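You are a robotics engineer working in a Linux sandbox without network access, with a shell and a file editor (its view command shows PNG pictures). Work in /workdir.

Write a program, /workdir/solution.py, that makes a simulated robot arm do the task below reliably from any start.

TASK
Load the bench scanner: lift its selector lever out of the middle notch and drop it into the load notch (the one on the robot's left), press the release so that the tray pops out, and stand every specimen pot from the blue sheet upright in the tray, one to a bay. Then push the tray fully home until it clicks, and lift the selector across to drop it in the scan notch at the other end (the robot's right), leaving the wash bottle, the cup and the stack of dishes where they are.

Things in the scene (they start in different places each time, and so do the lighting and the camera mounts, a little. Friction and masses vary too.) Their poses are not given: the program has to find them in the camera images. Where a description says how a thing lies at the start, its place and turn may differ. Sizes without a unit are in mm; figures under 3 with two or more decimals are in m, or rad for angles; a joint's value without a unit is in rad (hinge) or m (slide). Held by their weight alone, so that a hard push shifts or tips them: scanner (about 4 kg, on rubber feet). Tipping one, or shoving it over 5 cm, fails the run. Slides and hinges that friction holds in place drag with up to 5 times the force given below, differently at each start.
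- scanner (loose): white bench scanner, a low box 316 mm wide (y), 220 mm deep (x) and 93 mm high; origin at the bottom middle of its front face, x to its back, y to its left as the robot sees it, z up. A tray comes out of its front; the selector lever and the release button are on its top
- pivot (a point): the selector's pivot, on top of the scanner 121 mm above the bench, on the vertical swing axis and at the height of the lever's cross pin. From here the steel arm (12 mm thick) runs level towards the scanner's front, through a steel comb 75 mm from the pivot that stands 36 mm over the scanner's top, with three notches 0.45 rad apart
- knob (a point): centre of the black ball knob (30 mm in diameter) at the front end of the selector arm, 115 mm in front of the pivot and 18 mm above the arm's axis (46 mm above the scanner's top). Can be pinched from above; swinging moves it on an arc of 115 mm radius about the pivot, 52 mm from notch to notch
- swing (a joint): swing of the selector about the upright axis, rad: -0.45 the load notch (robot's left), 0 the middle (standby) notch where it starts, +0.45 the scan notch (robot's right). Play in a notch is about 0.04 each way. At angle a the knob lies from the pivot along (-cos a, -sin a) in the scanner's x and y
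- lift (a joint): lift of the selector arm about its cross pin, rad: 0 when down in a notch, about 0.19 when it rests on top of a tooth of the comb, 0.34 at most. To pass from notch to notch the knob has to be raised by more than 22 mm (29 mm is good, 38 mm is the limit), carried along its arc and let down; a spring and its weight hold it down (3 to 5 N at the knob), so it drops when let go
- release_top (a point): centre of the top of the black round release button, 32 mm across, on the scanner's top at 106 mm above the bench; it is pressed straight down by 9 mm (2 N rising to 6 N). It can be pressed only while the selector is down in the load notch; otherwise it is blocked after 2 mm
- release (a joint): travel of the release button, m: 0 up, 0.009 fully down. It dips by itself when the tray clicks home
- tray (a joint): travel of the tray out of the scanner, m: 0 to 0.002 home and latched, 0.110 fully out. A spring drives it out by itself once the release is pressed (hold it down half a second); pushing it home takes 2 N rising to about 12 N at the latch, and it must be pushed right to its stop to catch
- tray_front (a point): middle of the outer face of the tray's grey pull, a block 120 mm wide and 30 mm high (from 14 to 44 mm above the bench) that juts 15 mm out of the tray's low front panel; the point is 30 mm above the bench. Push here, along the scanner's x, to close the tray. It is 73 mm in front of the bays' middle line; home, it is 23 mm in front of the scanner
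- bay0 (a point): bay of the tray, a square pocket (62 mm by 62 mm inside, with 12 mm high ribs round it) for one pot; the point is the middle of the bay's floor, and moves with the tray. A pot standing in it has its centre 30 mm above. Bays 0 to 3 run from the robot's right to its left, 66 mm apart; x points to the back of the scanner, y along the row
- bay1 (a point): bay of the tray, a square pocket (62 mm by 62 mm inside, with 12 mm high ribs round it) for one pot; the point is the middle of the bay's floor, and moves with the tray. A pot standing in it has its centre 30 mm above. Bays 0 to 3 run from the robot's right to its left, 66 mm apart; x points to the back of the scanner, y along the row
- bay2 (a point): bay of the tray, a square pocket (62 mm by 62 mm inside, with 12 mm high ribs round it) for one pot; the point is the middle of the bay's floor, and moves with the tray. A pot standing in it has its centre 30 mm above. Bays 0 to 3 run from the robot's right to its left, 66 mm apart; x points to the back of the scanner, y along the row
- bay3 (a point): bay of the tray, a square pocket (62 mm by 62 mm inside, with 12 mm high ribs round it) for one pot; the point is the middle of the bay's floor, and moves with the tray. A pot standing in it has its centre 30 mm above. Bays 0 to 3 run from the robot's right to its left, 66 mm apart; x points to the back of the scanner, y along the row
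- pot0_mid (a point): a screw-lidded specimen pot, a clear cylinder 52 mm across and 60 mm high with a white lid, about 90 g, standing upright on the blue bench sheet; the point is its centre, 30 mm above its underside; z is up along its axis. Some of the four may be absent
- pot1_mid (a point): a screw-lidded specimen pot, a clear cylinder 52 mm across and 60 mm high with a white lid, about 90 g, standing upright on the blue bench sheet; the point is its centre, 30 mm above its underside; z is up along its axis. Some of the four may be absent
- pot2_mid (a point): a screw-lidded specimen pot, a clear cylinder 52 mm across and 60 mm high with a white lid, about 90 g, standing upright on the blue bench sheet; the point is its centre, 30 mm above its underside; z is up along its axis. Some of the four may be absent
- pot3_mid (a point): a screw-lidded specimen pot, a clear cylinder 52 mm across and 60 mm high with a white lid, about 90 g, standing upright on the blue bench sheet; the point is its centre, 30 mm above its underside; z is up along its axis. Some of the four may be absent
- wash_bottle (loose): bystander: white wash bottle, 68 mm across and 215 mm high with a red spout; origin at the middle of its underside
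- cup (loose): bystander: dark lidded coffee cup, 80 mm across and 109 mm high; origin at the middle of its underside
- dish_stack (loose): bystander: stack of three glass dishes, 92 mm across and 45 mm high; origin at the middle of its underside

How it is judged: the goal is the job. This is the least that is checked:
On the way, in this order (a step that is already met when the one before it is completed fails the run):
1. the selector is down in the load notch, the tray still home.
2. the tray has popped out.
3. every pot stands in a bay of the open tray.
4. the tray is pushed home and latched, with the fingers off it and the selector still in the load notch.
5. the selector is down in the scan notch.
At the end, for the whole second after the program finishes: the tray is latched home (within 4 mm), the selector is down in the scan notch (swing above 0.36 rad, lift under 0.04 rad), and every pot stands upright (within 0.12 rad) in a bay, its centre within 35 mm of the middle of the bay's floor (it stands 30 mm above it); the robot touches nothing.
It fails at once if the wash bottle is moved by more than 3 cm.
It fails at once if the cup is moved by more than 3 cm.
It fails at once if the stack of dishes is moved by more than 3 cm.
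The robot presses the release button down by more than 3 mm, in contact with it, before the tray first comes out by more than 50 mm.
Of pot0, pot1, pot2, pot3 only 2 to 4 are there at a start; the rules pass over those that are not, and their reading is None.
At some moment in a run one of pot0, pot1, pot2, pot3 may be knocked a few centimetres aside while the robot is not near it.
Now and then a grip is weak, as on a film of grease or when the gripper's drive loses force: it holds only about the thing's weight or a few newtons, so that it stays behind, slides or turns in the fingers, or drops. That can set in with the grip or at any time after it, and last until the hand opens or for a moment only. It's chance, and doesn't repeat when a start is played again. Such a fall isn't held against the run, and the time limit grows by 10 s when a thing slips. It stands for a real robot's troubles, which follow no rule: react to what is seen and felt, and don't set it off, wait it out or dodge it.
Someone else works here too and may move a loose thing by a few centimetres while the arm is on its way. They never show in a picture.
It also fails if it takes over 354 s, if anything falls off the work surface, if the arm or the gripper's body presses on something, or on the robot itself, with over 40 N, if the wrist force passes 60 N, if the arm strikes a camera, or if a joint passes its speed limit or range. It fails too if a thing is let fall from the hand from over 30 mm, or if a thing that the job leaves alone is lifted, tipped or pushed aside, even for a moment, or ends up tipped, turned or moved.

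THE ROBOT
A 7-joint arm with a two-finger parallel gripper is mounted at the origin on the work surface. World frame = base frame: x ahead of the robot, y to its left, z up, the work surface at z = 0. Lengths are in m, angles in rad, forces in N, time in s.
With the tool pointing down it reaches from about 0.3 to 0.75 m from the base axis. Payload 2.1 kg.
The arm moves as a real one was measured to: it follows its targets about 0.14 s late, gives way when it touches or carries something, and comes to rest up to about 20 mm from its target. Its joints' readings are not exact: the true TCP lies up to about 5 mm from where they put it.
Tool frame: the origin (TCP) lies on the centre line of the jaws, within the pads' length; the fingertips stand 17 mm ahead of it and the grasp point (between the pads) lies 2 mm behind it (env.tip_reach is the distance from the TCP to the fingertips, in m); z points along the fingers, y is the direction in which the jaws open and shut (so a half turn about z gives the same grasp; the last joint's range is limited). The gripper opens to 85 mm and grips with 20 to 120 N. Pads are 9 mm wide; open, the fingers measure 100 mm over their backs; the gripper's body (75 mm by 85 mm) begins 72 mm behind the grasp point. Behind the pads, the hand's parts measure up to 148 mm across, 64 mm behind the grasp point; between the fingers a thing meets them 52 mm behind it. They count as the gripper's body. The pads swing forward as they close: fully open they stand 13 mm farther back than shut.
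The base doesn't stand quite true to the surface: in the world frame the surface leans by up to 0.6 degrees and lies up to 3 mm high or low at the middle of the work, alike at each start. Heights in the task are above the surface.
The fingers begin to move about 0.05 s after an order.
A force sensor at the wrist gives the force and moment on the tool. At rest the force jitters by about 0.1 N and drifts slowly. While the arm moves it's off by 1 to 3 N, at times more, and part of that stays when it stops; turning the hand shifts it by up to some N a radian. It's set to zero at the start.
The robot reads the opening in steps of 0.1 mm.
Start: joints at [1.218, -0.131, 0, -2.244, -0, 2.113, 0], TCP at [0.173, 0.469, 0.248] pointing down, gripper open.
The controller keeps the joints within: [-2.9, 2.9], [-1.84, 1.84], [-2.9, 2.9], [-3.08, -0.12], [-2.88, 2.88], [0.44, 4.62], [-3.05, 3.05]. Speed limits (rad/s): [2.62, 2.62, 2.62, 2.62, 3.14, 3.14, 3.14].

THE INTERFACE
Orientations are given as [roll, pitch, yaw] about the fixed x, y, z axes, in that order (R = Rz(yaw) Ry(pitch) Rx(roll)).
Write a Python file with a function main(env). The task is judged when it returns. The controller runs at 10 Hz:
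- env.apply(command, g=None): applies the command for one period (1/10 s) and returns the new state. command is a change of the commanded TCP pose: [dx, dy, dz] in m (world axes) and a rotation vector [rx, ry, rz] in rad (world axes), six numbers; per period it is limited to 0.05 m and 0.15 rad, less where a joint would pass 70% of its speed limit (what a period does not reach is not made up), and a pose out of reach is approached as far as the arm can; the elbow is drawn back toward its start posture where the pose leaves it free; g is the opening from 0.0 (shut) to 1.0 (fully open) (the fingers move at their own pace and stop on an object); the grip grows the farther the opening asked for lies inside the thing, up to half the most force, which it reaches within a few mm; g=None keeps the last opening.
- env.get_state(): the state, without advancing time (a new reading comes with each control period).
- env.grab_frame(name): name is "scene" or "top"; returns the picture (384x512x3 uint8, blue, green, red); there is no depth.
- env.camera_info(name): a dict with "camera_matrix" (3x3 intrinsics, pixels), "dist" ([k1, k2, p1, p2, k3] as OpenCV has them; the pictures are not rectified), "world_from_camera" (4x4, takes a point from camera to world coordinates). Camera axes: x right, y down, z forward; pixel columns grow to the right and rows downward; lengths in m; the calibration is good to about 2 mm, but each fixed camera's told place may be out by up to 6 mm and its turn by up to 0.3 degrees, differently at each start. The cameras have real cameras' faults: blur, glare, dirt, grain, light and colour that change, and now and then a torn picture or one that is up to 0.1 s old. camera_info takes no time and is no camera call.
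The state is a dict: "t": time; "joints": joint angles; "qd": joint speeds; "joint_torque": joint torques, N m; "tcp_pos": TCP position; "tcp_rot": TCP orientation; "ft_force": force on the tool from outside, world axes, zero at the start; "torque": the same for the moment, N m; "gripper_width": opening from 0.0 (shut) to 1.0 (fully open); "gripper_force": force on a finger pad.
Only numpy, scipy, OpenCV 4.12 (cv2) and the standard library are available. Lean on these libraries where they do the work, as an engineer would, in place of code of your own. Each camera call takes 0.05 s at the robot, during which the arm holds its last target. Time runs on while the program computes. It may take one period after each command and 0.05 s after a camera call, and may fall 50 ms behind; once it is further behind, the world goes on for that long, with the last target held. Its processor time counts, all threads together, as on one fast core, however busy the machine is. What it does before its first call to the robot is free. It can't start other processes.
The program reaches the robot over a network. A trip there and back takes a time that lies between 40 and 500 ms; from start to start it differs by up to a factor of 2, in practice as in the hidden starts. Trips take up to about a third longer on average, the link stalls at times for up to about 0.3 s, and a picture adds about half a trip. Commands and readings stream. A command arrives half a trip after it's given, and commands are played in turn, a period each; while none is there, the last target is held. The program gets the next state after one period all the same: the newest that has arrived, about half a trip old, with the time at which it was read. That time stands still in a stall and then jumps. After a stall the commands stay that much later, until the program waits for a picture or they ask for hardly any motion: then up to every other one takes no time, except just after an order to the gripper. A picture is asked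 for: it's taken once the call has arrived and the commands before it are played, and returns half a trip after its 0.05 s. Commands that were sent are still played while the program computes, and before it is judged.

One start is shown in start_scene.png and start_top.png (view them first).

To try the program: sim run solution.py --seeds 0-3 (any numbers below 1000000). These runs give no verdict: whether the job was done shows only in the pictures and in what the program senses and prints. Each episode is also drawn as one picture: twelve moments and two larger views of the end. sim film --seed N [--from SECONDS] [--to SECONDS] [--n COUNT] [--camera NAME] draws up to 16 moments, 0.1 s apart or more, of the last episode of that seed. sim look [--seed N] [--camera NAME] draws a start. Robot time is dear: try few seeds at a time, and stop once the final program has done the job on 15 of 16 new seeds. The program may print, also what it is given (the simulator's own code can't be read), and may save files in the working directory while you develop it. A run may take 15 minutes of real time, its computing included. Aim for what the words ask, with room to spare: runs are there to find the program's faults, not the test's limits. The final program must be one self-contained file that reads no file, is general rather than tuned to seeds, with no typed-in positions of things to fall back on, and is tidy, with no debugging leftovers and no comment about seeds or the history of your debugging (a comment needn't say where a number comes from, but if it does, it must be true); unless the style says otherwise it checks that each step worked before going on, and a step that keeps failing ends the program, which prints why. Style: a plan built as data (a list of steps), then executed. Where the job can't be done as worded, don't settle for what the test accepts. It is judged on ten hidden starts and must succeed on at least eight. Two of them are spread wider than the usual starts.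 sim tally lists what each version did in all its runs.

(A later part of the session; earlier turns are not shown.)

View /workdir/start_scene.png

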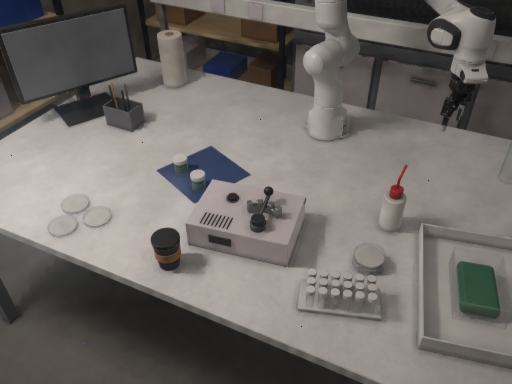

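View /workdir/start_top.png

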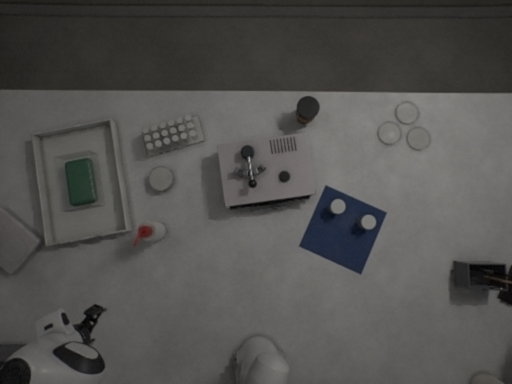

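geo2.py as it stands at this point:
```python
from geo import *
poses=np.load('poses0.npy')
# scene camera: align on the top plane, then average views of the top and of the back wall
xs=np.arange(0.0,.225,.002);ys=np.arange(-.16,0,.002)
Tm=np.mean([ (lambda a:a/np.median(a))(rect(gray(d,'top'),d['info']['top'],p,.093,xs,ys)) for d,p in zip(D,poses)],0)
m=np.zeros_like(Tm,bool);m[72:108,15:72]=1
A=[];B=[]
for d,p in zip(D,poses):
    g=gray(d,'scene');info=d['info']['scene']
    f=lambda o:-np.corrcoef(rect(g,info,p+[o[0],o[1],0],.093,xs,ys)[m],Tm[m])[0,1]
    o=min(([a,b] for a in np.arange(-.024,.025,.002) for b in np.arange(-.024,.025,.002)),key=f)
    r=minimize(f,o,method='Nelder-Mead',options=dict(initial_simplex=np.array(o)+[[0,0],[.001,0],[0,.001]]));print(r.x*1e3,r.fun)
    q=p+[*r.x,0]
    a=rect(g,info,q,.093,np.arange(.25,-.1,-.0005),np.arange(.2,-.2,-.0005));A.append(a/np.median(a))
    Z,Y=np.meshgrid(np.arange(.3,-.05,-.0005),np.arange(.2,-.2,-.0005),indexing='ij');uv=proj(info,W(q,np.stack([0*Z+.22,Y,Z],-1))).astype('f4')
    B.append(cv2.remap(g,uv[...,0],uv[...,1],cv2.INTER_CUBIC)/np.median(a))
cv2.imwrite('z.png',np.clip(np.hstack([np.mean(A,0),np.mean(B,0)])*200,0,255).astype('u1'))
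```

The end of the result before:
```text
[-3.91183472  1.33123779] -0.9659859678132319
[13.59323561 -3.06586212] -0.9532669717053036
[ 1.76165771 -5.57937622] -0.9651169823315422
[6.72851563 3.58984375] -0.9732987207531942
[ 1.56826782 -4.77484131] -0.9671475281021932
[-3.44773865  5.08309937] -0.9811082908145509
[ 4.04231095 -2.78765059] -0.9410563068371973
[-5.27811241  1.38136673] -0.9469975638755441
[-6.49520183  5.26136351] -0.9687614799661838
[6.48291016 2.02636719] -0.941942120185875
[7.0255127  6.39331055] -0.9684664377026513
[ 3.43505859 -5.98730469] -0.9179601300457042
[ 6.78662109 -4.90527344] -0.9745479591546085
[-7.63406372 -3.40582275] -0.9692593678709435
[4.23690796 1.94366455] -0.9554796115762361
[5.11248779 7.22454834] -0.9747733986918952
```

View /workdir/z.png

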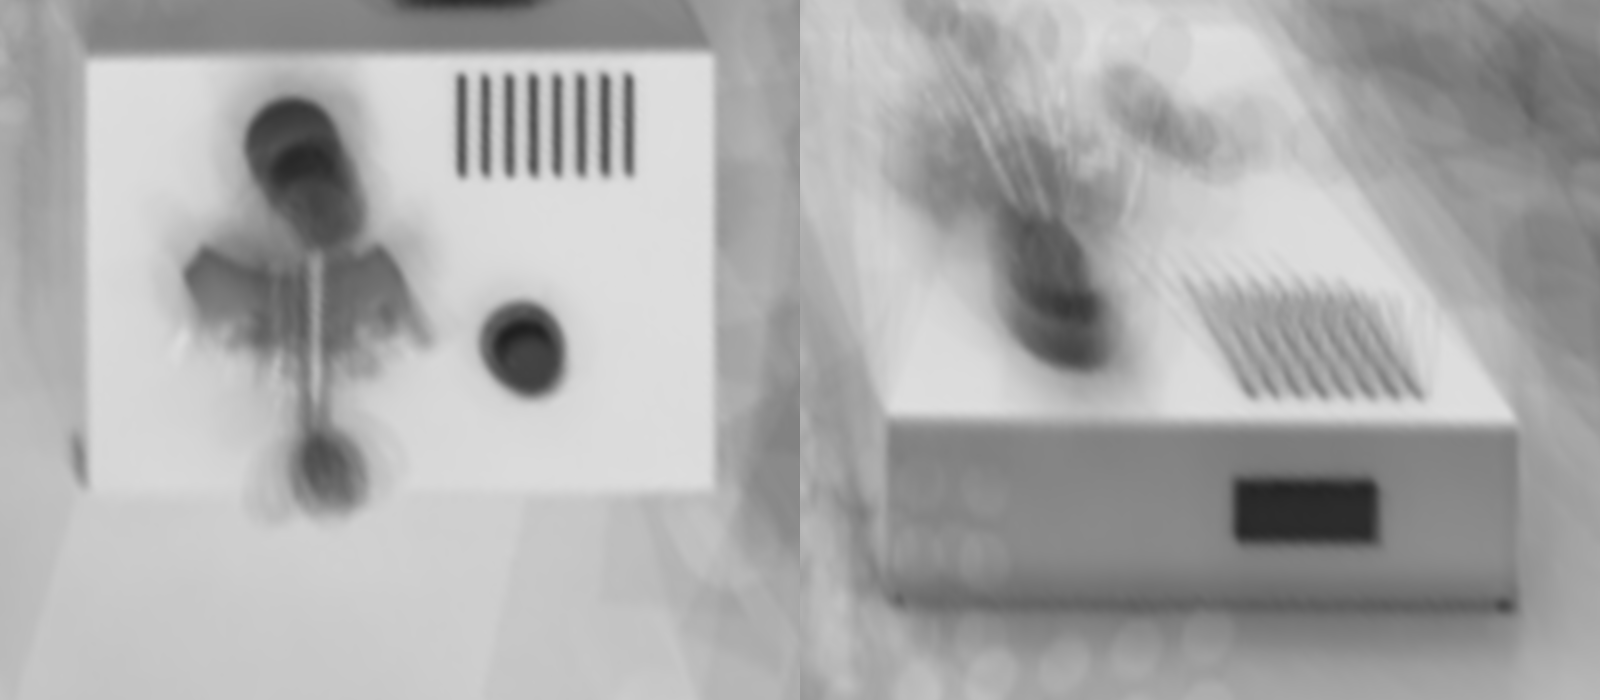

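```bash
cd /workdir; cat > p1_head.py <<'E'
"""Load the bench scanner: selector to load, open the tray, load the pots, shut it, selector to scan.

The top camera finds the things.  Three light touches on the scanner tie that camera to the arm.
The scene camera, which the arm does not block, watches the scanner and its selector.
"""
from collections import deque, namedtuple

import cv2
import numpy as np
from scipy.ndimage import map_coordinates
from scipy.optimize import minimize
from scipy.spatial.transform import Rotation

# The scanner in its own frame (m, rad).
BOX_DEPTH, BOX_HALF_WIDTH, BOX_TOP = 0.220, 0.158, 0.093
PIVOT = np.array([0.177, 0.055, 0.121])
HUB_RADIUS, HUB_TOP = 0.023, 0.133
BUTTON = np.array([0.075, -0.060, 0.106])
COLLAR_RADIUS, COLLAR_TOP = 0.020, 0.099
VENT_X, VENT_Y, VENT_PITCH = (0.161, 0.211), -0.030 - 0.012 * np.arange(8), 0.012
LABEL_Y, LABEL_Z = (-0.089, -0.018), (0.029, 0.060)
KNOB_REACH, KNOB_RISE, KNOB_RADIUS = 0.115, 0.018, 0.015
LOAD_NOTCH, SCAN_NOTCH, CARRY_LIFT = -0.45, 0.45, 0.26
TRAY_TRAVEL, PULL_HOME_X = 0.110, -0.023
BAY_X, BAY_Y, BAY_FLOOR = -0.060, 0.066 * (np.arange(4) - 1.5), 0.014

# The other things.
POT_RADIUS, POT_HEIGHT, LID_RADIUS = 0.026, 0.060, 0.027
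CUP_RADIUS, CUP_HEIGHT = 0.040, 0.109
BOTTLE_RADIUS, BOTTLE_CAP = 0.034, 0.150

# The hand.
STROKE, TIP_REACH, PAD_HALF_WIDTH, FINGER_THICKNESS = 0.085, 0.017, 0.0045, 0.0075

UP = np.array([0.0, 0.0, 1.0])


class StepFailed(Exception):
    """A step did not do what it should; the message says why."""


def unit(angle):
    """Level unit vector(s) at the given heading(s)."""
    return np.stack([np.cos(angle), np.sin(angle), np.zeros_like(angle)], -1)


def to_world(pose, points):
    """Points of the frame at pose (x, y, yaw) in world coordinates."""
    c, s = np.cos(pose[2]), np.sin(pose[2])
    return np.asarray(points) @ np.array([[c, s, 0], [-s, c, 0], [0, 0, 1]]) + [pose[0], pose[1], 0]


def to_local(pose, points):
    """The inverse of to_world."""
    return to_world((0, 0, -pose[2]), np.asarray(points) - [pose[0], pose[1], 0])


def knob_point(swing, lift):
    """Centre of the knob in the scanner's frame."""
    reach = KNOB_REACH * np.cos(lift) - KNOB_RISE * np.sin(lift)
    rise = KNOB_REACH * np.sin(lift) + KNOB_RISE * np.cos(lift)
    return PIVOT - np.asarray(reach)[..., None] * unit(swing) + np.asarray(rise)[..., None] * UP


E
cat > p2_vis.py <<'E'
# ---------------------------------------------------------------------------------------- vision

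class View:
    """A picture (the median of a few frames) with its camera's geometry."""

    def __init__(self, info, frames):
        self.matrix, self.dist = np.array(info["camera_matrix"]), np.array(info["dist"])
        pose = np.array(info["world_from_camera"])
        self.axes, self.eye = pose[:3, :3], pose[:3, 3]
        self.colour = np.median(frames, axis=0).astype(np.float32)
        self.white = cv2.GaussianBlur(cv2.dilate(cv2.blur(self.colour, (3, 3)), np.ones((31, 31))), (0, 0), 10)
        self.balanced = self.colour / (self.white + 1)
        self.grey = self.enlarge(self.balanced.mean(axis=2))

    @staticmethod
    def enlarge(image):
        return cv2.resize(image, None, fx=3, fy=3, interpolation=cv2.INTER_CUBIC)

    def project(self, points):
        local = (points - self.eye) @ self.axes
        ray = local[..., :2] / local[..., 2:]
        r2 = (ray ** 2).sum(-1, keepdims=True)
        ray = ray * (1 + r2 * (self.dist[0] + r2 * (self.dist[1] + r2 * self.dist[4])))
        return ray * np.diag(self.matrix)[:2] + self.matrix[:2, 2]

    def on_plane(self, pixel, height):
        ray = cv2.undistortPoints(np.array([[pixel]], float), self.matrix, self.dist)[0, 0]
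        ray = self.axes @ [*ray, 1]
        return self.eye + ray * (height - self.eye[2]) / ray[2]

    def sample(self, points, image=None):
        """Values of an enlarged image (the grey one by default) where the points appear."""
        pixel = 3 * self.project(points) + 1
        image = self.grey if image is None else image
        return map_coordinates(image, [pixel[..., 1], pixel[..., 0]], order=1, mode="nearest")

    def contrast(self, light, dark, image=None):
        """How much brighter each light point is than its dark partner, saturating at 1."""
        return np.tanh((self.sample(light, image) - self.sample(dark, image)) / 0.5)


def climb(score, start, steps):
    """Local maximum of score near start, as (place, score)."""
    simplex = np.vstack([np.zeros(len(steps)), np.eye(len(steps))])
    result = minimize(lambda u: -score(start + u * steps), simplex[0], method="Nelder-Mead",
                      options=dict(initial_simplex=simplex, xatol=0.03, fatol=1e-4))
    return start + result.x * steps, -result.fun


def grid(*axes):
    return np.stack(np.meshgrid(*axes, indexing="ij"), -1).reshape(-1, len(axes))


def scanner_marks(eye, gap):
    """Pairs of points (light, dark) across the edges of the scanner's marks, as seen from eye."""
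    edges = []
    for centre, radius, top in ((PIVOT, HUB_RADIUS, HUB_TOP), (BUTTON, COLLAR_RADIUS, COLLAR_TOP)):
        for normal in unit(np.linspace(0, 2 * np.pi, 24, endpoint=False)):
            if centre is PIVOT and normal[0] < -0.8:
                continue  # the steel arm leaves the hub here
            height = BOX_TOP if normal @ (eye - centre) > 0 else top
            edges.append(([*(centre + radius * normal)[:2], height], normal))
    for sign, end in zip((-1, 1), VENT_X):
        edges += [([end, y, BOX_TOP], [sign, 0, 0]) for y in VENT_Y]
    if eye[0] > 2 * BOX_DEPTH:
        for sign, y, z in zip((-1, 1), LABEL_Y, LABEL_Z):
            edges += [([BOX_DEPTH, y, h], [0, sign, 0]) for h in np.linspace(*LABEL_Z, 7)[1:-1]]
            edges += [([BOX_DEPTH, w, z], [0, 0, sign]) for w in np.linspace(*LABEL_Y, 10)[1:-1]]
    else:
        edges += [([0, y, BOX_TOP], [1, 0, 0]) for y in np.linspace(-0.125, 0.125, 20)]
    points, normals = (np.array(part, float) for part in zip(*edges))
    light, dark = points + gap * normals, points - gap * normals
    slits = grid(np.linspace(*VENT_X, 5)[1:-1], VENT_Y, [BOX_TOP])
    beside = np.array([0, VENT_PITCH / 2, 0])
    return np.vstack([light, slits + beside, slits - beside]), np.vstack([dark, slits, slits])


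def fit_scanner(view, guesses):
    """The scanner's pose (x, y, yaw) that best fits the picture, starting from the guesses, and its score."""
    def scores(poses, marks):
        poses = np.atleast_2d(poses)[:, None, :]
        along, across = unit(poses[..., 2]), unit(poses[..., 2] + np.pi / 2)
        light, dark = (poses * [1, 1, 0] + m[:, :1] * along + m[:, 1:2] * across + m[:, 2:] * UP for m in marks)
        return view.contrast(light, dark).mean(axis=1)

    def marks_from(pose, gap):
        return scanner_marks(to_local(pose, view.eye), gap)

    coarse = [m[::2] for m in marks_from(np.median(guesses, axis=0), 0.006)]
    fits = []
    for guess in guesses[np.argsort(-scores(guesses, coarse))[:6]]:
        fine = marks_from(guess, 0.003)
        fits.append(climb(lambda pose: scores(pose, fine)[0], guess, np.array([0.002, 0.002, 0.015])))
    return max(fits, key=lambda fit: fit[1])


def dark_discs(view, radius, height, count):
    """Centres of the best dark round spots of this radius within the arm's reach, best first."""
    step = 0.003
    xs, ys = np.arange(0.25, 1.0, step), np.arange(-0.7, 0.6, step)
    plan = view.sample(grid(xs, ys, [height])).reshape(len(xs), len(ys))
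    half = int(1.5 * radius / step)
    disc = np.hypot(*np.mgrid[-half:half + 1, -half:half + 1]) > radius / step
    match = cv2.matchTemplate(plan, disc.astype(np.float32), cv2.TM_CCOEFF) / disc.size
    rows, cols = np.nonzero(match == cv2.dilate(match, np.ones((half, half))))
    best = np.argsort(-match[rows, cols])[:count]
    return [np.array([xs[rows[i] + half], ys[cols[i] + half], height]) for i in best]


def find_scanner(view):
    """Search the whole bench: any dark round spot may be the release button."""
    guesses = [[*(spot - to_world((0, 0, yaw), BUTTON))[:2], yaw]
               for spot in dark_discs(view, COLLAR_RADIUS, COLLAR_TOP, 15)
               for yaw in np.arange(-1.0, 1.0, 0.015)]
    return fit_scanner(view, np.array(guesses))


def track_scanner(view, pose, span):
    """Search within span of a known pose."""
    shifts = np.arange(-span, span + 1e-6, 0.004)
    return fit_scanner(view, pose + grid(shifts, shifts, [-0.02, 0, 0.02]))


def find_knob(view, pose):
    """The selector's (swing, lift) that puts the ball's outline on a dark disc, and its score."""
    sight = to_world(pose, knob_point(0.0, 0.0)) - view.eye
    side = np.cross(sight, UP) / np.linalg.norm(np.cross(sight, UP))
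    above = np.cross(side, sight) / np.linalg.norm(sight)
    angles = np.linspace(0, 2 * np.pi, 24, endpoint=False)[:, None]
    ring = np.cos(angles) * side + np.sin(angles) * above

    def scores(joints):
        centres = to_world(pose, knob_point(*np.atleast_2d(joints).T))[:, None]
        return view.contrast(centres + (KNOB_RADIUS + 0.003) * ring, centres + (KNOB_RADIUS - 0.003) * ring).mean(1)

    guesses = grid(np.arange(-0.52, 0.53, 0.02), np.arange(0, 0.25, 0.02))
    return climb(lambda joints: scores(joints)[0], guesses[scores(guesses).argmax()], np.array([0.02, 0.02]))


E
cat > tv.py <<'E'
import pickle,glob,time
exec(open('p1_head.py').read()+open('p2_vis.py').read())
np.set_printoptions(precision=3,suppress=True,linewidth=200)
D=[pickle.load(open(f,'rb')) for f in sorted(glob.glob('data/cap*'))]
P0=np.load('poses0.npy')
for d,p0 in zip(D,P0):
    t=time.process_time()
    v=View(d['info']['top'],d['img']['top'][:3]);s=View(d['info']['scene'],d['img']['scene'][:3]);t1=time.process_time()
    p,sc=find_scanner(v);t2=time.process_time();q,sq=track_scanner(s,p,.024);t3=time.process_time()
    k=find_knob(s,q);k2=find_knob(v,p)
    print(((p-p0)*1e3).round(1),round(sc,2),((q-p)*1e3).round(1),round(sq,2),k[0],round(k[1],2),k2[0],round(k2[1],2),np.diff([t,t1,t2,t3]))
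E
python3 tv.py
```

```text
[-0.2 -0.4  4.3] 0.55 [-2.7  1.2 -2.5] 0.63 [0.018 0.006] 0.81 [0.011 0.015] 0.21 [0.078 0.102 0.055]
[ 0.1 -3.1 15.9] 0.58 [14.4 -1.8 -7.3] 0.62 [-0.001 -0.013] 0.77 [-0.011  0.013] 0.68 [0.063 0.106 0.057]
[-0.4  0.5 -4.9] 0.59 [ 2.9 -6.   3.5] 0.56 [0.004 0.004] 0.74 [0.013 0.004] 0.7 [0.05  0.096 0.053]
[ 3.6  0.  -2.2] 0.56 [ 5.   4.8 -6.3] 0.65 [-0.011 -0.005] 0.7 [-0.025 -0.002] 0.59 [0.052 0.102 0.049]
[ 0.8 -2.8 13.3] 0.55 [ 0.9 -4.4 -2.1] 0.65 [-0.022  0.014] 0.87 [-0.022 -0.011] 0.66 [0.053 0.116 0.061]
[ 2.7 -0.2 -2.9] 0.61 [-4.8  5.1  0.5] 0.6 [ 0.013 -0.006] 0.77 [-0.003 -0.022] 0.74 [0.05  0.094 0.057]
[ 1.7 -2.3 11.8] 0.56 [ 4.6 -2.  -0.9] 0.53 [0.016 0.002] 0.76 [0.012 0.004] 0.62 [0.051 0.098 0.054]
[ 1.8 -0.   3.5] 0.55 [-5.8  0.3  2.9] 0.62 [ 0.01  -0.007] 0.83 [ 0.003 -0.007] 0.73 [0.053 0.097 0.061]
[ 3.5 -1.8  3.2] 0.58 [ -7.5   8.  -10.3] 0.73 [-0.013  0.006] 0.81 [-0.015  0.01 ] 0.58 [0.05  0.099 0.053]
[-0.3 -2.7  9. ] 0.57 [ 8.   4.3 -8. ] 0.57 [ 0.023 -0.008] 0.8 [0.015 0.008] 0.71 [0.048 0.106 0.06 ]
[ 0.1 -0.9  4. ] 0.59 [ 8.   7.2 -5.2] 0.59 [ 0.005 -0.005] 0.79 [0.    0.012] 0.69 [0.055 0.096 0.052]
[ 1.5 -4.2 14.6] 0.53 [ 2.4 -5.5  3.7] 0.58 [-0.022  0.   ] 0.74 [-0.021 -0.018] 0.63 [0.051 0.097 0.054]
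[ 0.9 -4.1 14.4] 0.58 [ 6.2 -3.5 -1.8] 0.63 [ 0.001 -0.015] 0.6 [-0.008 -0.002] 0.68 [0.052 0.097 0.054]
[ 0.5 -3.7 18.5] 0.53 [ -7.4  -1.6 -10.3] 0.63 [-0.014 -0.002] 0.84 [-0.029 -0.006] 0.65 [0.052 0.095 0.054]
[ 1.6 -1.6  5.7] 0.55 [  4.4   4.4 -10.1] 0.66 [0.018 0.004] 0.84 [0.006 0.008] 0.63 [0.049 0.101 0.06 ]
[ 2.5 -3.3  4.5] 0.61 [ 4.6 10.1 -8.7] 0.66 [ 0.017 -0.009] 0.83 [-0.003 -0.006] 0.67 [0.051 0.087 0.057]
```

```bash
cd /workdir; cat > tv2.py <<'E'
import pickle,glob,time
exec(open('p1_head.py').read()+open('p2_vis.py').read())
np.set_printoptions(precision=1,suppress=True,linewidth=200)
D=[pickle.load(open(f,'rb')) for f in sorted(glob.glob('data/cap*'))]
R=[]
for d in D:
    v=View(d['info']['top'],d['img']['top']);p,sc=find_scanner(v)
    def outline(x):
        P=[];N=[]
        for t in np.linspace(-.9,.9,40):
            P+=[[.11+x[3],t*.158,.093],[.11+t*.11,x[4],.093],[.11+t*.11,-x[4],.093],[.11-x[3],t*.14,.093]];N+=[[1,0,0],[0,1,0],[0,1,0],[1,0,0]]
        P=np.array(P);N=np.array(N)*.002
        return np.sqrt(abs(v.contrast(to_world(x,P+N),to_world(x,P-N)))+.02).mean()
    x,_=climb(outline,np.r_[p,.11,.158],np.array([.001,.001,.005,.001,.001]))
    q=x[:3];row=[*((x-np.r_[p,0,0])*1e3)]
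    a=unit(np.linspace(0,6.283,32,endpoint=False))
    for c,r in((PIVOT*[1,1,0]+[0,0,.133],.022),(BUTTON*[1,1,0]+[0,0,.099],.02),(knob_point(0.,0.),.015)):
        f=lambda u:v.contrast(to_world(q,[u[0],u[1],c[2]]+a*(u[2]+.002)),to_world(q,[u[0],u[1],c[2]]+a*(u[2]-.002))).mean()
        row+=[*(climb(f,np.r_[c[:2],r],np.ones(3)*.001)[0]*1e3)]
    R.append(row);print(np.array(row))
print(np.median(R,0))
E
python3 tv2.py
```

```text
[  0.9   2.   -7.9 110.2 158.  174.9  53.7  19.7  75.1 -60.7  20.1  61.2  52.5  14.7]
[  0.    2.  -10.3 110.1 157.  169.   51.2  24.4  75.8 -60.5  20.2  61.5  55.3  14.1]
[ -0.3   1.2  -4.2 109.3 155.3 171.7  52.3  23.2  76.7 -60.   20.1  62.2  52.6  13.9]
[  0.9   1.2  -4.4 110.2 157.6 170.9  51.8  23.7  74.5 -60.4  20.   60.7  57.1  14.1]
[  0.3   0.8  -3.6 109.6 157.  169.2  50.6  23.9  75.4 -60.3  20.2  61.3  56.5  13.9]
[  0.5   2.   -6.1 109.2 158.2 176.5  52.4  20.4  75.9 -61.   20.1  61.5  53.6  13.7]
[ -0.7   1.8  -9.4 110.2 157.1 175.9  54.   19.8  75.6 -60.5  20.4  61.7  52.5  13.7]
[ -0.9   1.9  -7.9 109.3 157.9 171.5  51.9  23.1  75.6 -61.4  19.9  61.7  52.8  13.9]
[  1.    0.9  -6.3 110.1 157.  169.6  51.5  24.1  74.8 -60.   19.9  61.   56.3  13.9]
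[  0.4  -0.1  -3.8 110.6 158.3 172.6  55.1  22.7  75.8 -58.5  20.1  61.7  53.9  14. ]
[  0.5   1.6  -8.2 109.7 157.  170.6  52.2  23.6  76.  -60.4  20.   61.5  54.1  13.7]
[  0.1   0.5   0.9 110.  156.9 172.2  50.2  24.1  76.2 -60.4  20.3  61.4  56.7  14.4]
[  0.5   0.1  -6.3 109.8 157.6 173.9  56.1  20.3  75.5 -59.   20.   61.2  56.   13.9]
[ -0.    2.2  -9.7 108.4 157.9 170.9  51.4  24.6  76.  -60.9  20.2  61.9  56.4  14.1]
[  0.1   1.9 -10.9 109.8 157.2 174.   54.6  20.7  75.6 -60.2  20.3  61.6  53.2  14. ]
[  1.2   1.   -8.1 109.9 157.3 171.4  51.8  24.1  75.4 -60.1  20.3  60.9  54.4  13.9]
[  0.4   1.4  -7.1 109.8 157.2 171.6  52.   23.4  75.6 -60.4  20.1  61.5  54.3  13.9]
```

```bash
cd /workdir; python3 - <<'E'
s=open('p1_head.py').read()
s=s.replace("[0.177, 0.055, 0.121]","[0.176, 0.055, 0.121]").replace("HUB_RADIUS, HUB_TOP = 0.023, 0.133","HUB_FOOT_RADIUS, HUB_RADIUS, HUB_TOP = 0.024, 0.020, 0.135")
open('p1_head.py','w').write(s)
s=open('p2_vis.py').read()
s=s.replace("""for centre, radius, top in ((PIVOT, HUB_RADIUS, HUB_TOP), (BUTTON, COLLAR_RADIUS, COLLAR_TOP)):""","""for centre, foot, rim in ((PIVOT, (HUB_FOOT_RADIUS, BOX_TOP), (HUB_RADIUS, HUB_TOP)),
                              (BUTTON, (COLLAR_RADIUS, BOX_TOP), (COLLAR_RADIUS, COLLAR_TOP))):""")
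s=s.replace("height = BOX_TOP if normal @ (eye - centre) > 0 else top","radius, height = foot if normal @ (eye - centre) > 0 else rim")
open('p2_vis.py','w').write(s)
E
python3 tv2.py | cut -c1-40; python3 tv.py | cut -c20-90
```

```text
[  0.5   1.2  -4.  110.2 158.  174.9  53
[ -0.2   1.3  -6.9 110.  157.  169.   51
[ -0.7   0.7  -1.5 109.2 155.3 171.7  52
[  0.5   0.6  -1.3 110.2 157.6 171.   51
[  0.1   0.6  -2.3 109.6 157.  169.1  50
[ -0.3   1.2  -1.  109.2 158.2 176.5  52
[ -0.7   1.   -5.8 110.3 157.1 175.9  54
[ -1.    1.2  -4.4 109.3 157.9 171.5  51
[  0.6   0.3  -2.7 110.1 157.  169.6  51
[  0.1  -0.8  -0.7 110.6 158.3 172.5  55
[  0.1   0.8  -4.2 109.7 157.  170.6  52
[ -0.1   0.2   2.1 110.  156.9 172.2  50
[  0.2  -0.2  -4.4 109.8 157.6 173.9  56
[  2.1   1.   -4.4 111.3 157.9 168.   51
[ -0.3   1.   -6.3 109.8 157.2 174.   54
[ -0.1   0.   -0.6 109.9 157.3 171.3  51
[ -0.    0.7  -3.3 110.  157.3 171.6  52
[-3.   0.6  0.2] 0.64 [ 0.022 -0.002] 0.81 [0.016 0.024] 0.21 [0.068 0.
61 [14.1 -2.6 -3.5] 0.62 [-0.001 -0.023] 0.77 [-0.006  0.024] 0.68 [0.0
61 [ 2.4 -7.   8.5] 0.56 [ 0.005 -0.008] 0.74 [0.016 0.018] 0.7 [0.057 
58 [ 4.5  4.1 -2.5] 0.66 [-0.008 -0.014] 0.7 [-0.019  0.012] 0.59 [0.06
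58 [ 0.8 -4.5 -1.4] 0.67 [-0.017  0.005] 0.87 [-0.018  0.011] 0.66 [0.0
64 [-5.5  4.6  4.3] 0.61 [ 0.02  -0.014] 0.77 [ 0.002 -0.016] 0.74 [0.0
59 [ 4.6 -3.1  4.2] 0.52 [ 0.011 -0.01 ] 0.76 [0.018 0.017] 0.62 [0.06 
[-5.9 -0.3  5.5] 0.62 [ 0.01  -0.015] 0.83 [0.008 0.004] 0.73 [0.061 0.
6 [-7.9  7.4 -7.3] 0.74 [-0.007 -0.005] 0.81 [-0.009  0.021] 0.57 [0.05
59 [ 7.5  2.9 -1.1] 0.57 [ 0.021 -0.021] 0.8 [0.02  0.018] 0.71 [0.057 
61 [ 7.8  6.8 -3.9] 0.6 [ 0.01  -0.012] 0.79 [0.005 0.024] 0.69 [0.062 
54 [ 2.2 -5.9  4.8] 0.57 [-0.019 -0.008] 0.74 [-0.014  0.018] 0.63 [0.0
6 [ 5.9 -3.9  0.3] 0.64 [ 0.007 -0.025] 0.6 [-0.003  0.014] 0.68 [0.059
55 [-8.  -2.2 -6.6] 0.64 [-0.008 -0.01 ] 0.84 [-0.024 -0.006] 0.65 [0.0
58 [ 4.1  3.7 -7. ] 0.67 [ 0.021 -0.005] 0.84 [0.011 0.016] 0.63 [0.058
63 [ 3.6  9.3 -2.9] 0.67 [ 0.026 -0.018] 0.83 [ 0.005 -0.017] 0.67 [0.0
```

```bash
cd /workdir; cat > p3_arm.py <<'E'
# ------------------------------------------------------------------------------------------- arm

LINKS = ((0, 0.333, 0), (0, 0, -1), (0, 0.316, 1), (0.0825, 0, 1), (-0.0825, 0.384, -1), (0, 0, 1), (0.088, 0, 1))
FLANGE_TO_TCP = 0.174
JOINT_STIFFNESS = np.diag([40.0, 30, 50, 25, 35, 25, 10])
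FLANGE_STIFFNESS = np.diag([750.0, 750, 750, 15, 15, 15])
JOINT_FRICTION = np.array([0.75, 1.35, 0.6, 1.0, 0.6, 0.33, 0.33])
SAG = np.array([0, 0, 3.7, 0, 0, 0])
PERIOD = 0.1


def jacobians(joints, tcp):
    """Jacobians at the TCP and at the flange.  LINKS holds (a, d, twist in quarter turns)."""
    frame, axes, origins = np.eye(4), [], []
    for (a, d, twist), angle in zip(LINKS, joints):
        c, s, flat = np.cos(angle), np.sin(angle), 1 - abs(twist)
        frame = frame @ [[c, -s, 0, a], [s * flat, c * flat, -twist, -d * twist],
                         [s * twist, c * twist, flat, d * flat], [0, 0, 0, 1]]
        axes.append(frame[:3, 2])
        origins.append(frame[:3, 3])
    axes = np.array(axes)
    return [np.vstack([np.cross(axes, point - np.array(origins)).T, axes.T])
            for point in (tcp, tcp - FLANGE_TO_TCP * axes[-1])]


def downward(yaw, tilt=0.0):
    """The hand pointing down, its jaws across the heading yaw, its fingers tilted towards that heading."""
    return Rotation.from_euler("xyz", [np.pi, -tilt, yaw])


class Arm:
    """Follows a reference pose, making up for the joints' friction and for what error is left."""

    def __init__(self, env):
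        self.env = env
        self.state = env.get_state()
        self.pos, self.rot = self.tcp, Rotation.from_euler("xyz", self.state["tcp_rot"])
        self.aim, self.sent_pos, self.sent_rot = self.pos, self.pos, self.rot
        self.trim, self.heading = np.zeros(3), np.zeros(7)
        self.trail = deque([self.pos] * 2, maxlen=10)

    @property
    def tcp(self):
        return np.array(self.state["tcp_pos"])

    @property
    def force(self):
        return np.array(self.state["ft_force"])

    @property
    def width(self):
        return self.state["gripper_width"] * STROKE

    def step(self, pos, rot, opening=None):
        """One period.  The command leads the reference by what it takes to overcome each joint's friction."""
        at_tcp, at_flange = jacobians(self.state["joints"], self.tcp)
        aim = pos + self.trim
        motion = np.linalg.pinv(at_tcp) @ np.r_[aim - self.aim, (rot * self.rot.inv()).as_rotvec()]
        self.heading = np.clip(self.heading + motion / 0.0015, -1, 1)
        stiffness = JOINT_STIFFNESS + at_flange.T @ FLANGE_STIFFNESS @ at_flange
        lead = at_tcp @ np.linalg.solve(stiffness, JOINT_FRICTION * self.heading + at_tcp.T @ SAG)
        send_pos, send_rot = aim + lead[:3], Rotation.from_rotvec(lead[3:]) * rot
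        command = np.r_[send_pos - self.sent_pos, (send_rot * self.sent_rot.inv()).as_rotvec()]
        self.state = self.env.apply(command, None if opening is None else opening / STROKE)
        self.pos, self.rot, self.aim, self.sent_pos, self.sent_rot = pos, rot, aim, send_pos, send_rot
        self.trail.append(pos)

    def steer(self):
        """Trim away part of the distance between the TCP and the path it has lately been sent along."""
        trail = np.array(self.trail)
        legs = np.diff(trail, axis=0)
        part = np.clip(((self.tcp - trail[:-1]) * legs).sum(1) / ((legs ** 2).sum(1) + 1e-12), 0, 1)
        misses = trail[:-1] + part[:, None] * legs - self.tcp
        miss = misses[np.linalg.norm(misses, axis=1).argmin()]
        self.trim = np.clip(self.trim + 0.12 * miss, -0.012, 0.012)

    def hold(self, seconds):
        for _ in range(round(seconds / PERIOD)):
            self.step(self.pos, self.rot)

    def rest(self):
        """Wait until the arm has played what it was sent and stands still."""
        self.hold(0.4)
        for _ in range(20):
            before = self.state["t"], self.tcp
            self.hold(PERIOD)
            if self.state["t"] > before[0] and np.linalg.norm(self.tcp - before[1]) < 0.0003:
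                return

    def settle(self, tolerance=0.001):
        """Bring the TCP onto the reference."""
        for _ in range(5):
            self.rest()
            miss = self.pos - self.tcp
            if np.linalg.norm(miss) < tolerance:
                return
            self.trim = np.clip(self.trim + 0.8 * miss, -0.015, 0.015)

    def follow(self, path, seconds, stop=None, steer=False, ease=True):
        """Run along path(0..1) -> (pos, rot).  Returns whether stop() cut the move short."""
        count = max(2, int(np.ceil(seconds / PERIOD)))
        for u in np.arange(1, count + 1) / count:
            if steer:
                self.steer()
            self.step(*path(u * u * (3 - 2 * u) if ease else u))
            if stop and stop():
                return True
        return False

    def move(self, pos, rot=None, speed=0.2, **options):
        """Straight move at the given mean speed."""
        start, start_rot, pos = self.pos, self.rot, np.array(pos, float)
        turn = np.zeros(3) if rot is None else (rot * start_rot.inv()).as_rotvec()
        seconds = max(np.linalg.norm(pos - start) / speed, np.linalg.norm(turn) / 0.85, 0.5)
        return self.follow(lambda u: (start + u * (pos - start), Rotation.from_rotvec(u * turn) * start_rot),
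                           seconds, **options)

    def feel(self, pos, speed, limit, steer=True):
        """Move from rest to pos unless a force over limit opposes it.  Returns the TCP at contact, or None."""
        direction = (pos - self.pos) / np.linalg.norm(pos - self.pos)
        zero, trim = self.force, self.trim

        def touching():
            return (zero - self.force) @ direction > limit

        if not self.move(pos, speed=speed, stop=touching, steer=steer, ease=False):
            self.rest()
            if not touching():
                return None
        contact = self.tcp
        self.trim = self.trim + ((trim - self.trim) @ direction) * direction
        self.step(self.pos + ((contact - self.pos) @ direction) * direction, self.rot)
        return contact

    def jaws(self, opening, wait=True):
        """Order an opening (m) and, unless told not to, wait until the fingers have stopped."""
        self.step(self.pos, self.rot, opening)
        if wait:
            self.hold(0.5)
            for _ in range(20):
                before = self.state["t"], self.width
                self.hold(PERIOD)
                if self.state["t"] > before[0] and abs(self.width - before[1]) < 0.0003:
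                    return


E
cat > p4_job.py <<'E'
# ------------------------------------------------------------------------------------------- job

class Job:
    """What is known about the bench, and the steps that act on it."""

    def __init__(self, env):
        self.env, self.arm = env, Arm(env)
        self.seen = {}                 # the scanner's pose according to each camera
        self.offset = np.zeros(3)      # where the arm finds a thing, less where the top camera puts it

    def look(self, camera, frames=3):
        return View(self.env.camera_info(camera), [self.env.grab_frame(camera) for _ in range(frames)])

    @property
    def yaw(self):
        return self.seen["top"][2]

    def at(self, *point):
        """A point of the scanner in the arm's coordinates."""
        return to_world(self.seen["top"], point) + self.offset

    def rise(self, height):
        if self.arm.pos[2] < height:
            self.arm.move([*self.arm.pos[:2], height], speed=0.15)

    def travel(self, pos, rot, height):
        """Up to a safe height, across, and down to pos."""
        self.rise(height)
        self.arm.move([pos[0], pos[1], max(height, pos[2])], rot, speed=0.25)
        if pos[2] < height:
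            self.arm.move(pos, speed=0.12)
E
cat > dev.py <<'E'
import pickle,os
LOG=[]
def instrument(job):
    st=job.arm.step
    def step(pos,rot,opening=None):
        st(pos,rot,opening);a=job.arm
        LOG.append([a.state['t'],*a.pos,*a.tcp,*a.force,*a.trim,a.width,a.state['gripper_force']])
    job.arm.step=step
np.set_printoptions(precision=1,suppress=True,linewidth=200)
def main(env):
    j=Job(env);a=j.arm;instrument(j);V=[]
    def say(*x): print('%.1f'%a.state['t'],*x,'| err',(a.tcp-a.pos)*1e3,'trim',a.trim*1e3,'F',a.force)
    def snap(): V.append((j.look('top'),j.look('scene')))
    try:
        snap();j.seen['top']=find_scanner(V[0][0])[0];j.seen['scene']=track_scanner(V[0][1],j.seen['top'],.024)[0]
        a.jaws(0,False);rot=downward(j.yaw-np.pi/2)
        j.rise(.30);a.move([.4,0,.30],downward(0));j.travel(j.at(.03,-.1,.135),rot,.2);a.rest();say('hover')
        loc=lambda c:to_local(j.seen['top'],c-j.offset)*1e3
        c=a.feel(j.at(.03,-.1,.09),.015,3);say('top',loc(c));j.offset[2]=c[2]-.11
        for s,e in(((-.03,-.1),(.01,-.1)),((-.03,.1),(.01,.1)),((.03,.19),(.03,.14)),((.03,-.19),(.03,-.14))):
            a.move(a.pos+[0,0,.03]); 
            if s[1]<-.15: a.move(j.at(.02,.0,.135))
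            j.travel(j.at(*s,.098),rot,.135);a.settle(.002);say('pre')
            c=a.feel(j.at(*e,.098),.012,3);say('wall',loc(c));a.move(j.at(*s,.098))
            if s[1]==.1: j.offset+=unit(j.yaw)*(loc(c)[0]/1e3+.0075)
            if s[1]==-.19: j.offset+=unit(j.yaw+np.pi/2)*(loc(c)[1]/1e3+.1625)
        print(j.offset*1e3)
        k=j.at(*knob_point(0.,0.));a.jaws(.055,False);j.travel(k+[0,0,.045],downward(j.yaw),.2);a.settle();say('above')
        c=a.feel(k-[0,0,.002],.035,6);a.settle();say('at knob',c);a.jaws(0);say('grip',a.width)
        def path(s0,l0,s1,l1): return lambda u:(j.at(*knob_point(s0+u*(s1-s0),l0+u*(l1-l0)))-[0,0,.002],downward(j.yaw+s0+u*(s1-s0)))
        a.follow(path(0,0,0,.26),1.2);a.settle(.002);say('lifted',a.width)
        a.follow(path(0,.26,-.45,.26),2,steer=True);a.settle(.0015);say('swung')
        a.follow(path(-.45,.26,-.45,0),1.5,steer=True);a.rest();say('down');a.jaws(.055);j.rise(.21);a.rest()
        snap();p=track_scanner(V[-1][1],j.seen['scene'],.008);print((p[0]-j.seen['scene'])*1e3,p[1],find_knob(V[-1][1],p[0])[0]*100)
        a.jaws(0,False);j.travel(j.at(*BUTTON)+[0,0,.03],downward(j.yaw),.2);a.settle(.002)
        c=a.feel(j.at(*BUTTON)-[0,0,.012],.015,10);say('pressed',loc(c));a.hold(.7);j.rise(.2)
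        a.move([.27,-.05,.22]);a.rest();snap()
        j.travel(j.at(BAY_X,BAY_Y[0],.07),rot,.2);a.rest();c=a.feel(j.at(BAY_X,BAY_Y[0],.01),.015,3);say('floor',loc(c))
        j.travel(j.at(-.2,0,.04),downward(j.yaw),.12);a.settle(.002);snap();say('push')
        c=a.feel(j.at(-.01,0,.04),.025,17);say('pushed',loc(c));a.move(a.pos-.03*unit(j.yaw));j.rise(.2);a.move([.27,-.05,.22]);a.rest();snap()
    finally:
        pickle.dump(dict(log=np.array(LOG),seen=j.seen,off=j.offset,V=[[v.colour.astype('u1') for v in p] for p in V],info={n:env.camera_info(n) for n in('top','scene')}),open('d_%d.pkl'%os.getpid(),'wb'))
E
cat p1_head.py p2_vis.py p3_arm.py p4_job.py dev.py > t.py; sim run t.py --seeds 3
```

```text
seed 3: stopped at 41.65 s: the program stopped with an error, or used up its computing time (41.65 s, 0.17 s of it while the program computed)
  peaks (forces smoothed over 0.04 s; joint_speed as a share of its limit): {'wrist_N': 6.98, 'joint_speed': 0.34}; upsets: ['scanner was moved 25 mm at 5.8 s', 'pot3 knocked at 32.2 s']
  printed:
    Traceback (most recent call last):
      File "/workdir/t.py", line 405, in main
        c=a.feel(j.at(*e,.098),.012,3);say('wall',loc(c));a.move(j.at(*s,.098))
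                                                  ~~~^^^
      File "/workdir/t.py", line 399, in <lambda>
        loc=lambda c:to_local(j.seen['top'],c-j.offset)*1e3
                                            ~^~~~~~~~~
    TypeError: unsupported operand type(s) for -: 'NoneType' and 'float'
    8.0 hover | err [ 0.9 -1.4 -3.3] trim [0. 0. 0.] F [-1.6 -2.4 -0.5]
    10.5 top [ 30.  -99.7 107.6] | err [ 0.1  0.2 -0.1] trim [-1.3 -0.   0. ] F [-4.8 -2.1  5.9]
    13.3 pre | err [ 1.5 -0.2  0.7] trim [-0.3 -0.5  1.4] F [-1.6 -2.3 -0.4]
    15.3 wall [-18.7 -99.5  98.8] | err [0.  0.5 0.9] trim [-0.3 -1.2 -1.4] F [-5.6 -2.2  2.1]
    21.8 pre | err [-0.8 -0.6 -1.8] trim [-1.6  0.6  1.1] F [-1.4 -2.3 -0.1]
    23.9 wall [-17.   97.8 100.3] | err [ 0.  -2.2  2.3] trim [-1.6  3.8 -2. ] F [-5.3 -2.5  2.9]
    29.8 pre | err [-1.4 -0.   0.5] trim [-5.2 -0.3  1.8] F [-1.2 -2.  -0.2]
    31.2 wall [ 28.9 186.3  98.3] | err [-1.1 -0.1  0.3] trim [-3.3 -0.3  1.2] F [-1.5  1.9 -0.6]
    36.9 pre | err [1.  0.4 1.4] trim [-2.1 -0.8  1. ] F [-1.6 -2.4 -0.1]
seed 3 drawn, picture: /workdir/pics/film_20_3.png
1 run
```

```bash
cd /workdir; python3 - <<'E'
s=open('dev.py').read()
s=s.replace("""        loc=lambda""","""        snap();p=track_scanner(V[-1][1],j.seen['scene'],.06);print('moved',(p[0]-j.seen['scene'])*1e3,p[1]);j.seen['top']=j.seen['top']+p[0]-j.seen['scene'];j.seen['scene']=p[0]
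        a.move(j.at(.03,-.1,.135));a.rest()
        loc=lambda""")
s=s.replace("j.travel(j.at(*s,.098),rot,.135)","j.travel(j.at(*s,.098),downward(j.yaw) if s[0]<0 else rot,.135)").replace("+.0075","+.0045")
s=s.replace("a.move(j.at(.02,.0,.135))","a.move(j.at(.02,.0,.135))")
open('dev.py','w').write(s)
E
cat p1_head.py p2_vis.py p3_arm.py p4_job.py dev.py > t.py; rm d_*; sim run t.py --seeds 3
```

```text
seed 3: stopped at 102.25 s: the program stopped with an error, or used up its computing time (102.25 s, 0.3 s of it while the program computed)
  peaks (forces smoothed over 0.04 s; joint_speed as a share of its limit): {'wrist_N': 12.16, 'joint_speed': 0.46}; upsets: ['scanner was moved 25 mm at 5.8 s', 'pot3 knocked at 32.2 s']
  printed:
    Traceback (most recent call last):
      File "/workdir/t.py", line 423, in main
        c=a.feel(j.at(-.01,0,.04),.025,17);say('pushed',loc(c));a.move(a.pos-.03*unit(j.yaw));j.rise(.2);a.move([.27,-.05,.22]);a.rest();snap()
                                                        ~~~^^^
      File "/workdir/t.py", line 401, in <lambda>
        loc=lambda c:to_local(j.seen['top'],c-j.offset)*1e3
                                            ~^~~~~~~~~
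    TypeError: unsupported operand type(s) for -: 'NoneType' and 'float'
    8.1 hover | err [ 1.2 -1.4 -2.4] trim [0. 0. 0.] F [-1.4 -2.4 -0.2]
    moved [-12.6  21.5  -1. ] 0.649931013584137
    13.3 top [ 30.1 -99.9 107.7] | err [ 0.1  0.1 -0. ] trim [-1.4 -1.6  0. ] F [-4.5 -2.3  5.8]
    17.6 pre | err [1.9 0.2 0.5] trim [-0.6 -1.9  1.6] F [ 0.1 -1.5 -0.3]
    20.6 wall [  -5.3 -100.9   98. ] | err [ 0.1 -0.9  0. ] trim [-0.6 -0.8 -1.2] F [-3.5 -1.9  1.5]
    24.7 pre | err [ 0.9 -0.4 -0.8] trim [-0.3 -0.8  1.5] F [ 0.4 -1.6 -0.2]
    27.7 wall [-3.9 99.3 98. ] | err [ 0.1 -0.7  0. ] trim [-0.3  3.3 -1.3] F [-3.5 -1.9  1.2]
    33.5 pre | err [ 1.3  0.7 -0. ] trim [-2.9  1.1  1.3] F [-1.5 -2.3 -0.2]
    36.5 wall [ 29.9 165.   98. ] | err [-0.1 -0.   0. ] trim [-3.5  1.1  1.1] F [-1.7  1.2 -0.6]
    42.8 pre | err [-0.   0.9  0.8] trim [-2.2 -1.2 -1. ] F [-1.4 -2.1 -0.2]
    45.8 wall [  30.5 -165.7   97.3] | err [ 0.5  0.  -0.7] trim [-3.6 -1.2  1.6] F [-0.9 -5.6 -1.2]
    [ 0.5 -3.2 -2.3]
    51.3 above | err [-0.3 -0.6  0.1] trim [-0.3 -0.4 -1. ] F [ 0.5 -1.5 -0.2]
    53.7 at knob None | err [ 0.3 -0.7 -0.1] trim [-1.4  0.5 -1. ] F [ 0.4 -1.5 -0.1]
    54.4 grip 0.026531147540983607 | err [ 0.2  0.1 -0.1] trim [-1.4  0.5 -1. ] F [-1.6 -1.5  4.6]
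    58.5 lifted 0.026419672131147542 | err [-0.2 -0.8 -1. ] trim [ 5.1  2.9 15. ] F [-0.3 -1.8 -7. ]
    61.7 swung | err [-0.8  0.5 -0.6] trim [ 7.7  2.5 13.3] F [-2.2 -2.2 -6.6]
    63.7 down | err [1.4 0.1 8. ] trim [ 8.4  1.7 11.7] F [-3.4 -1.6 -1.9]
    [-0.1 -0.2  1.1] 0.6412538290023804 [-41.6  -1.8]
    74.0 pressed [ 73.9 -59.8 113.8] | err [-1.1  0.2 -0. ] trim [0.1 0.1 1.7] F [-4.1 -1.4 10.1]
    86.6 floor [-61.7 -98.4  29. ] | err [-1.2  0.6  0. ] trim [-1.   0.1  1.7] F [-3.4 -1.8  3.8]
    92.3 push | err [1.5 0.3 1.2] trim [-1.4 -0.8  1.1] F [ 0.3 -1.4 -0.1]
seed 3 drawn, picture: /workdir/pics/film_21_3.png
1 run
```

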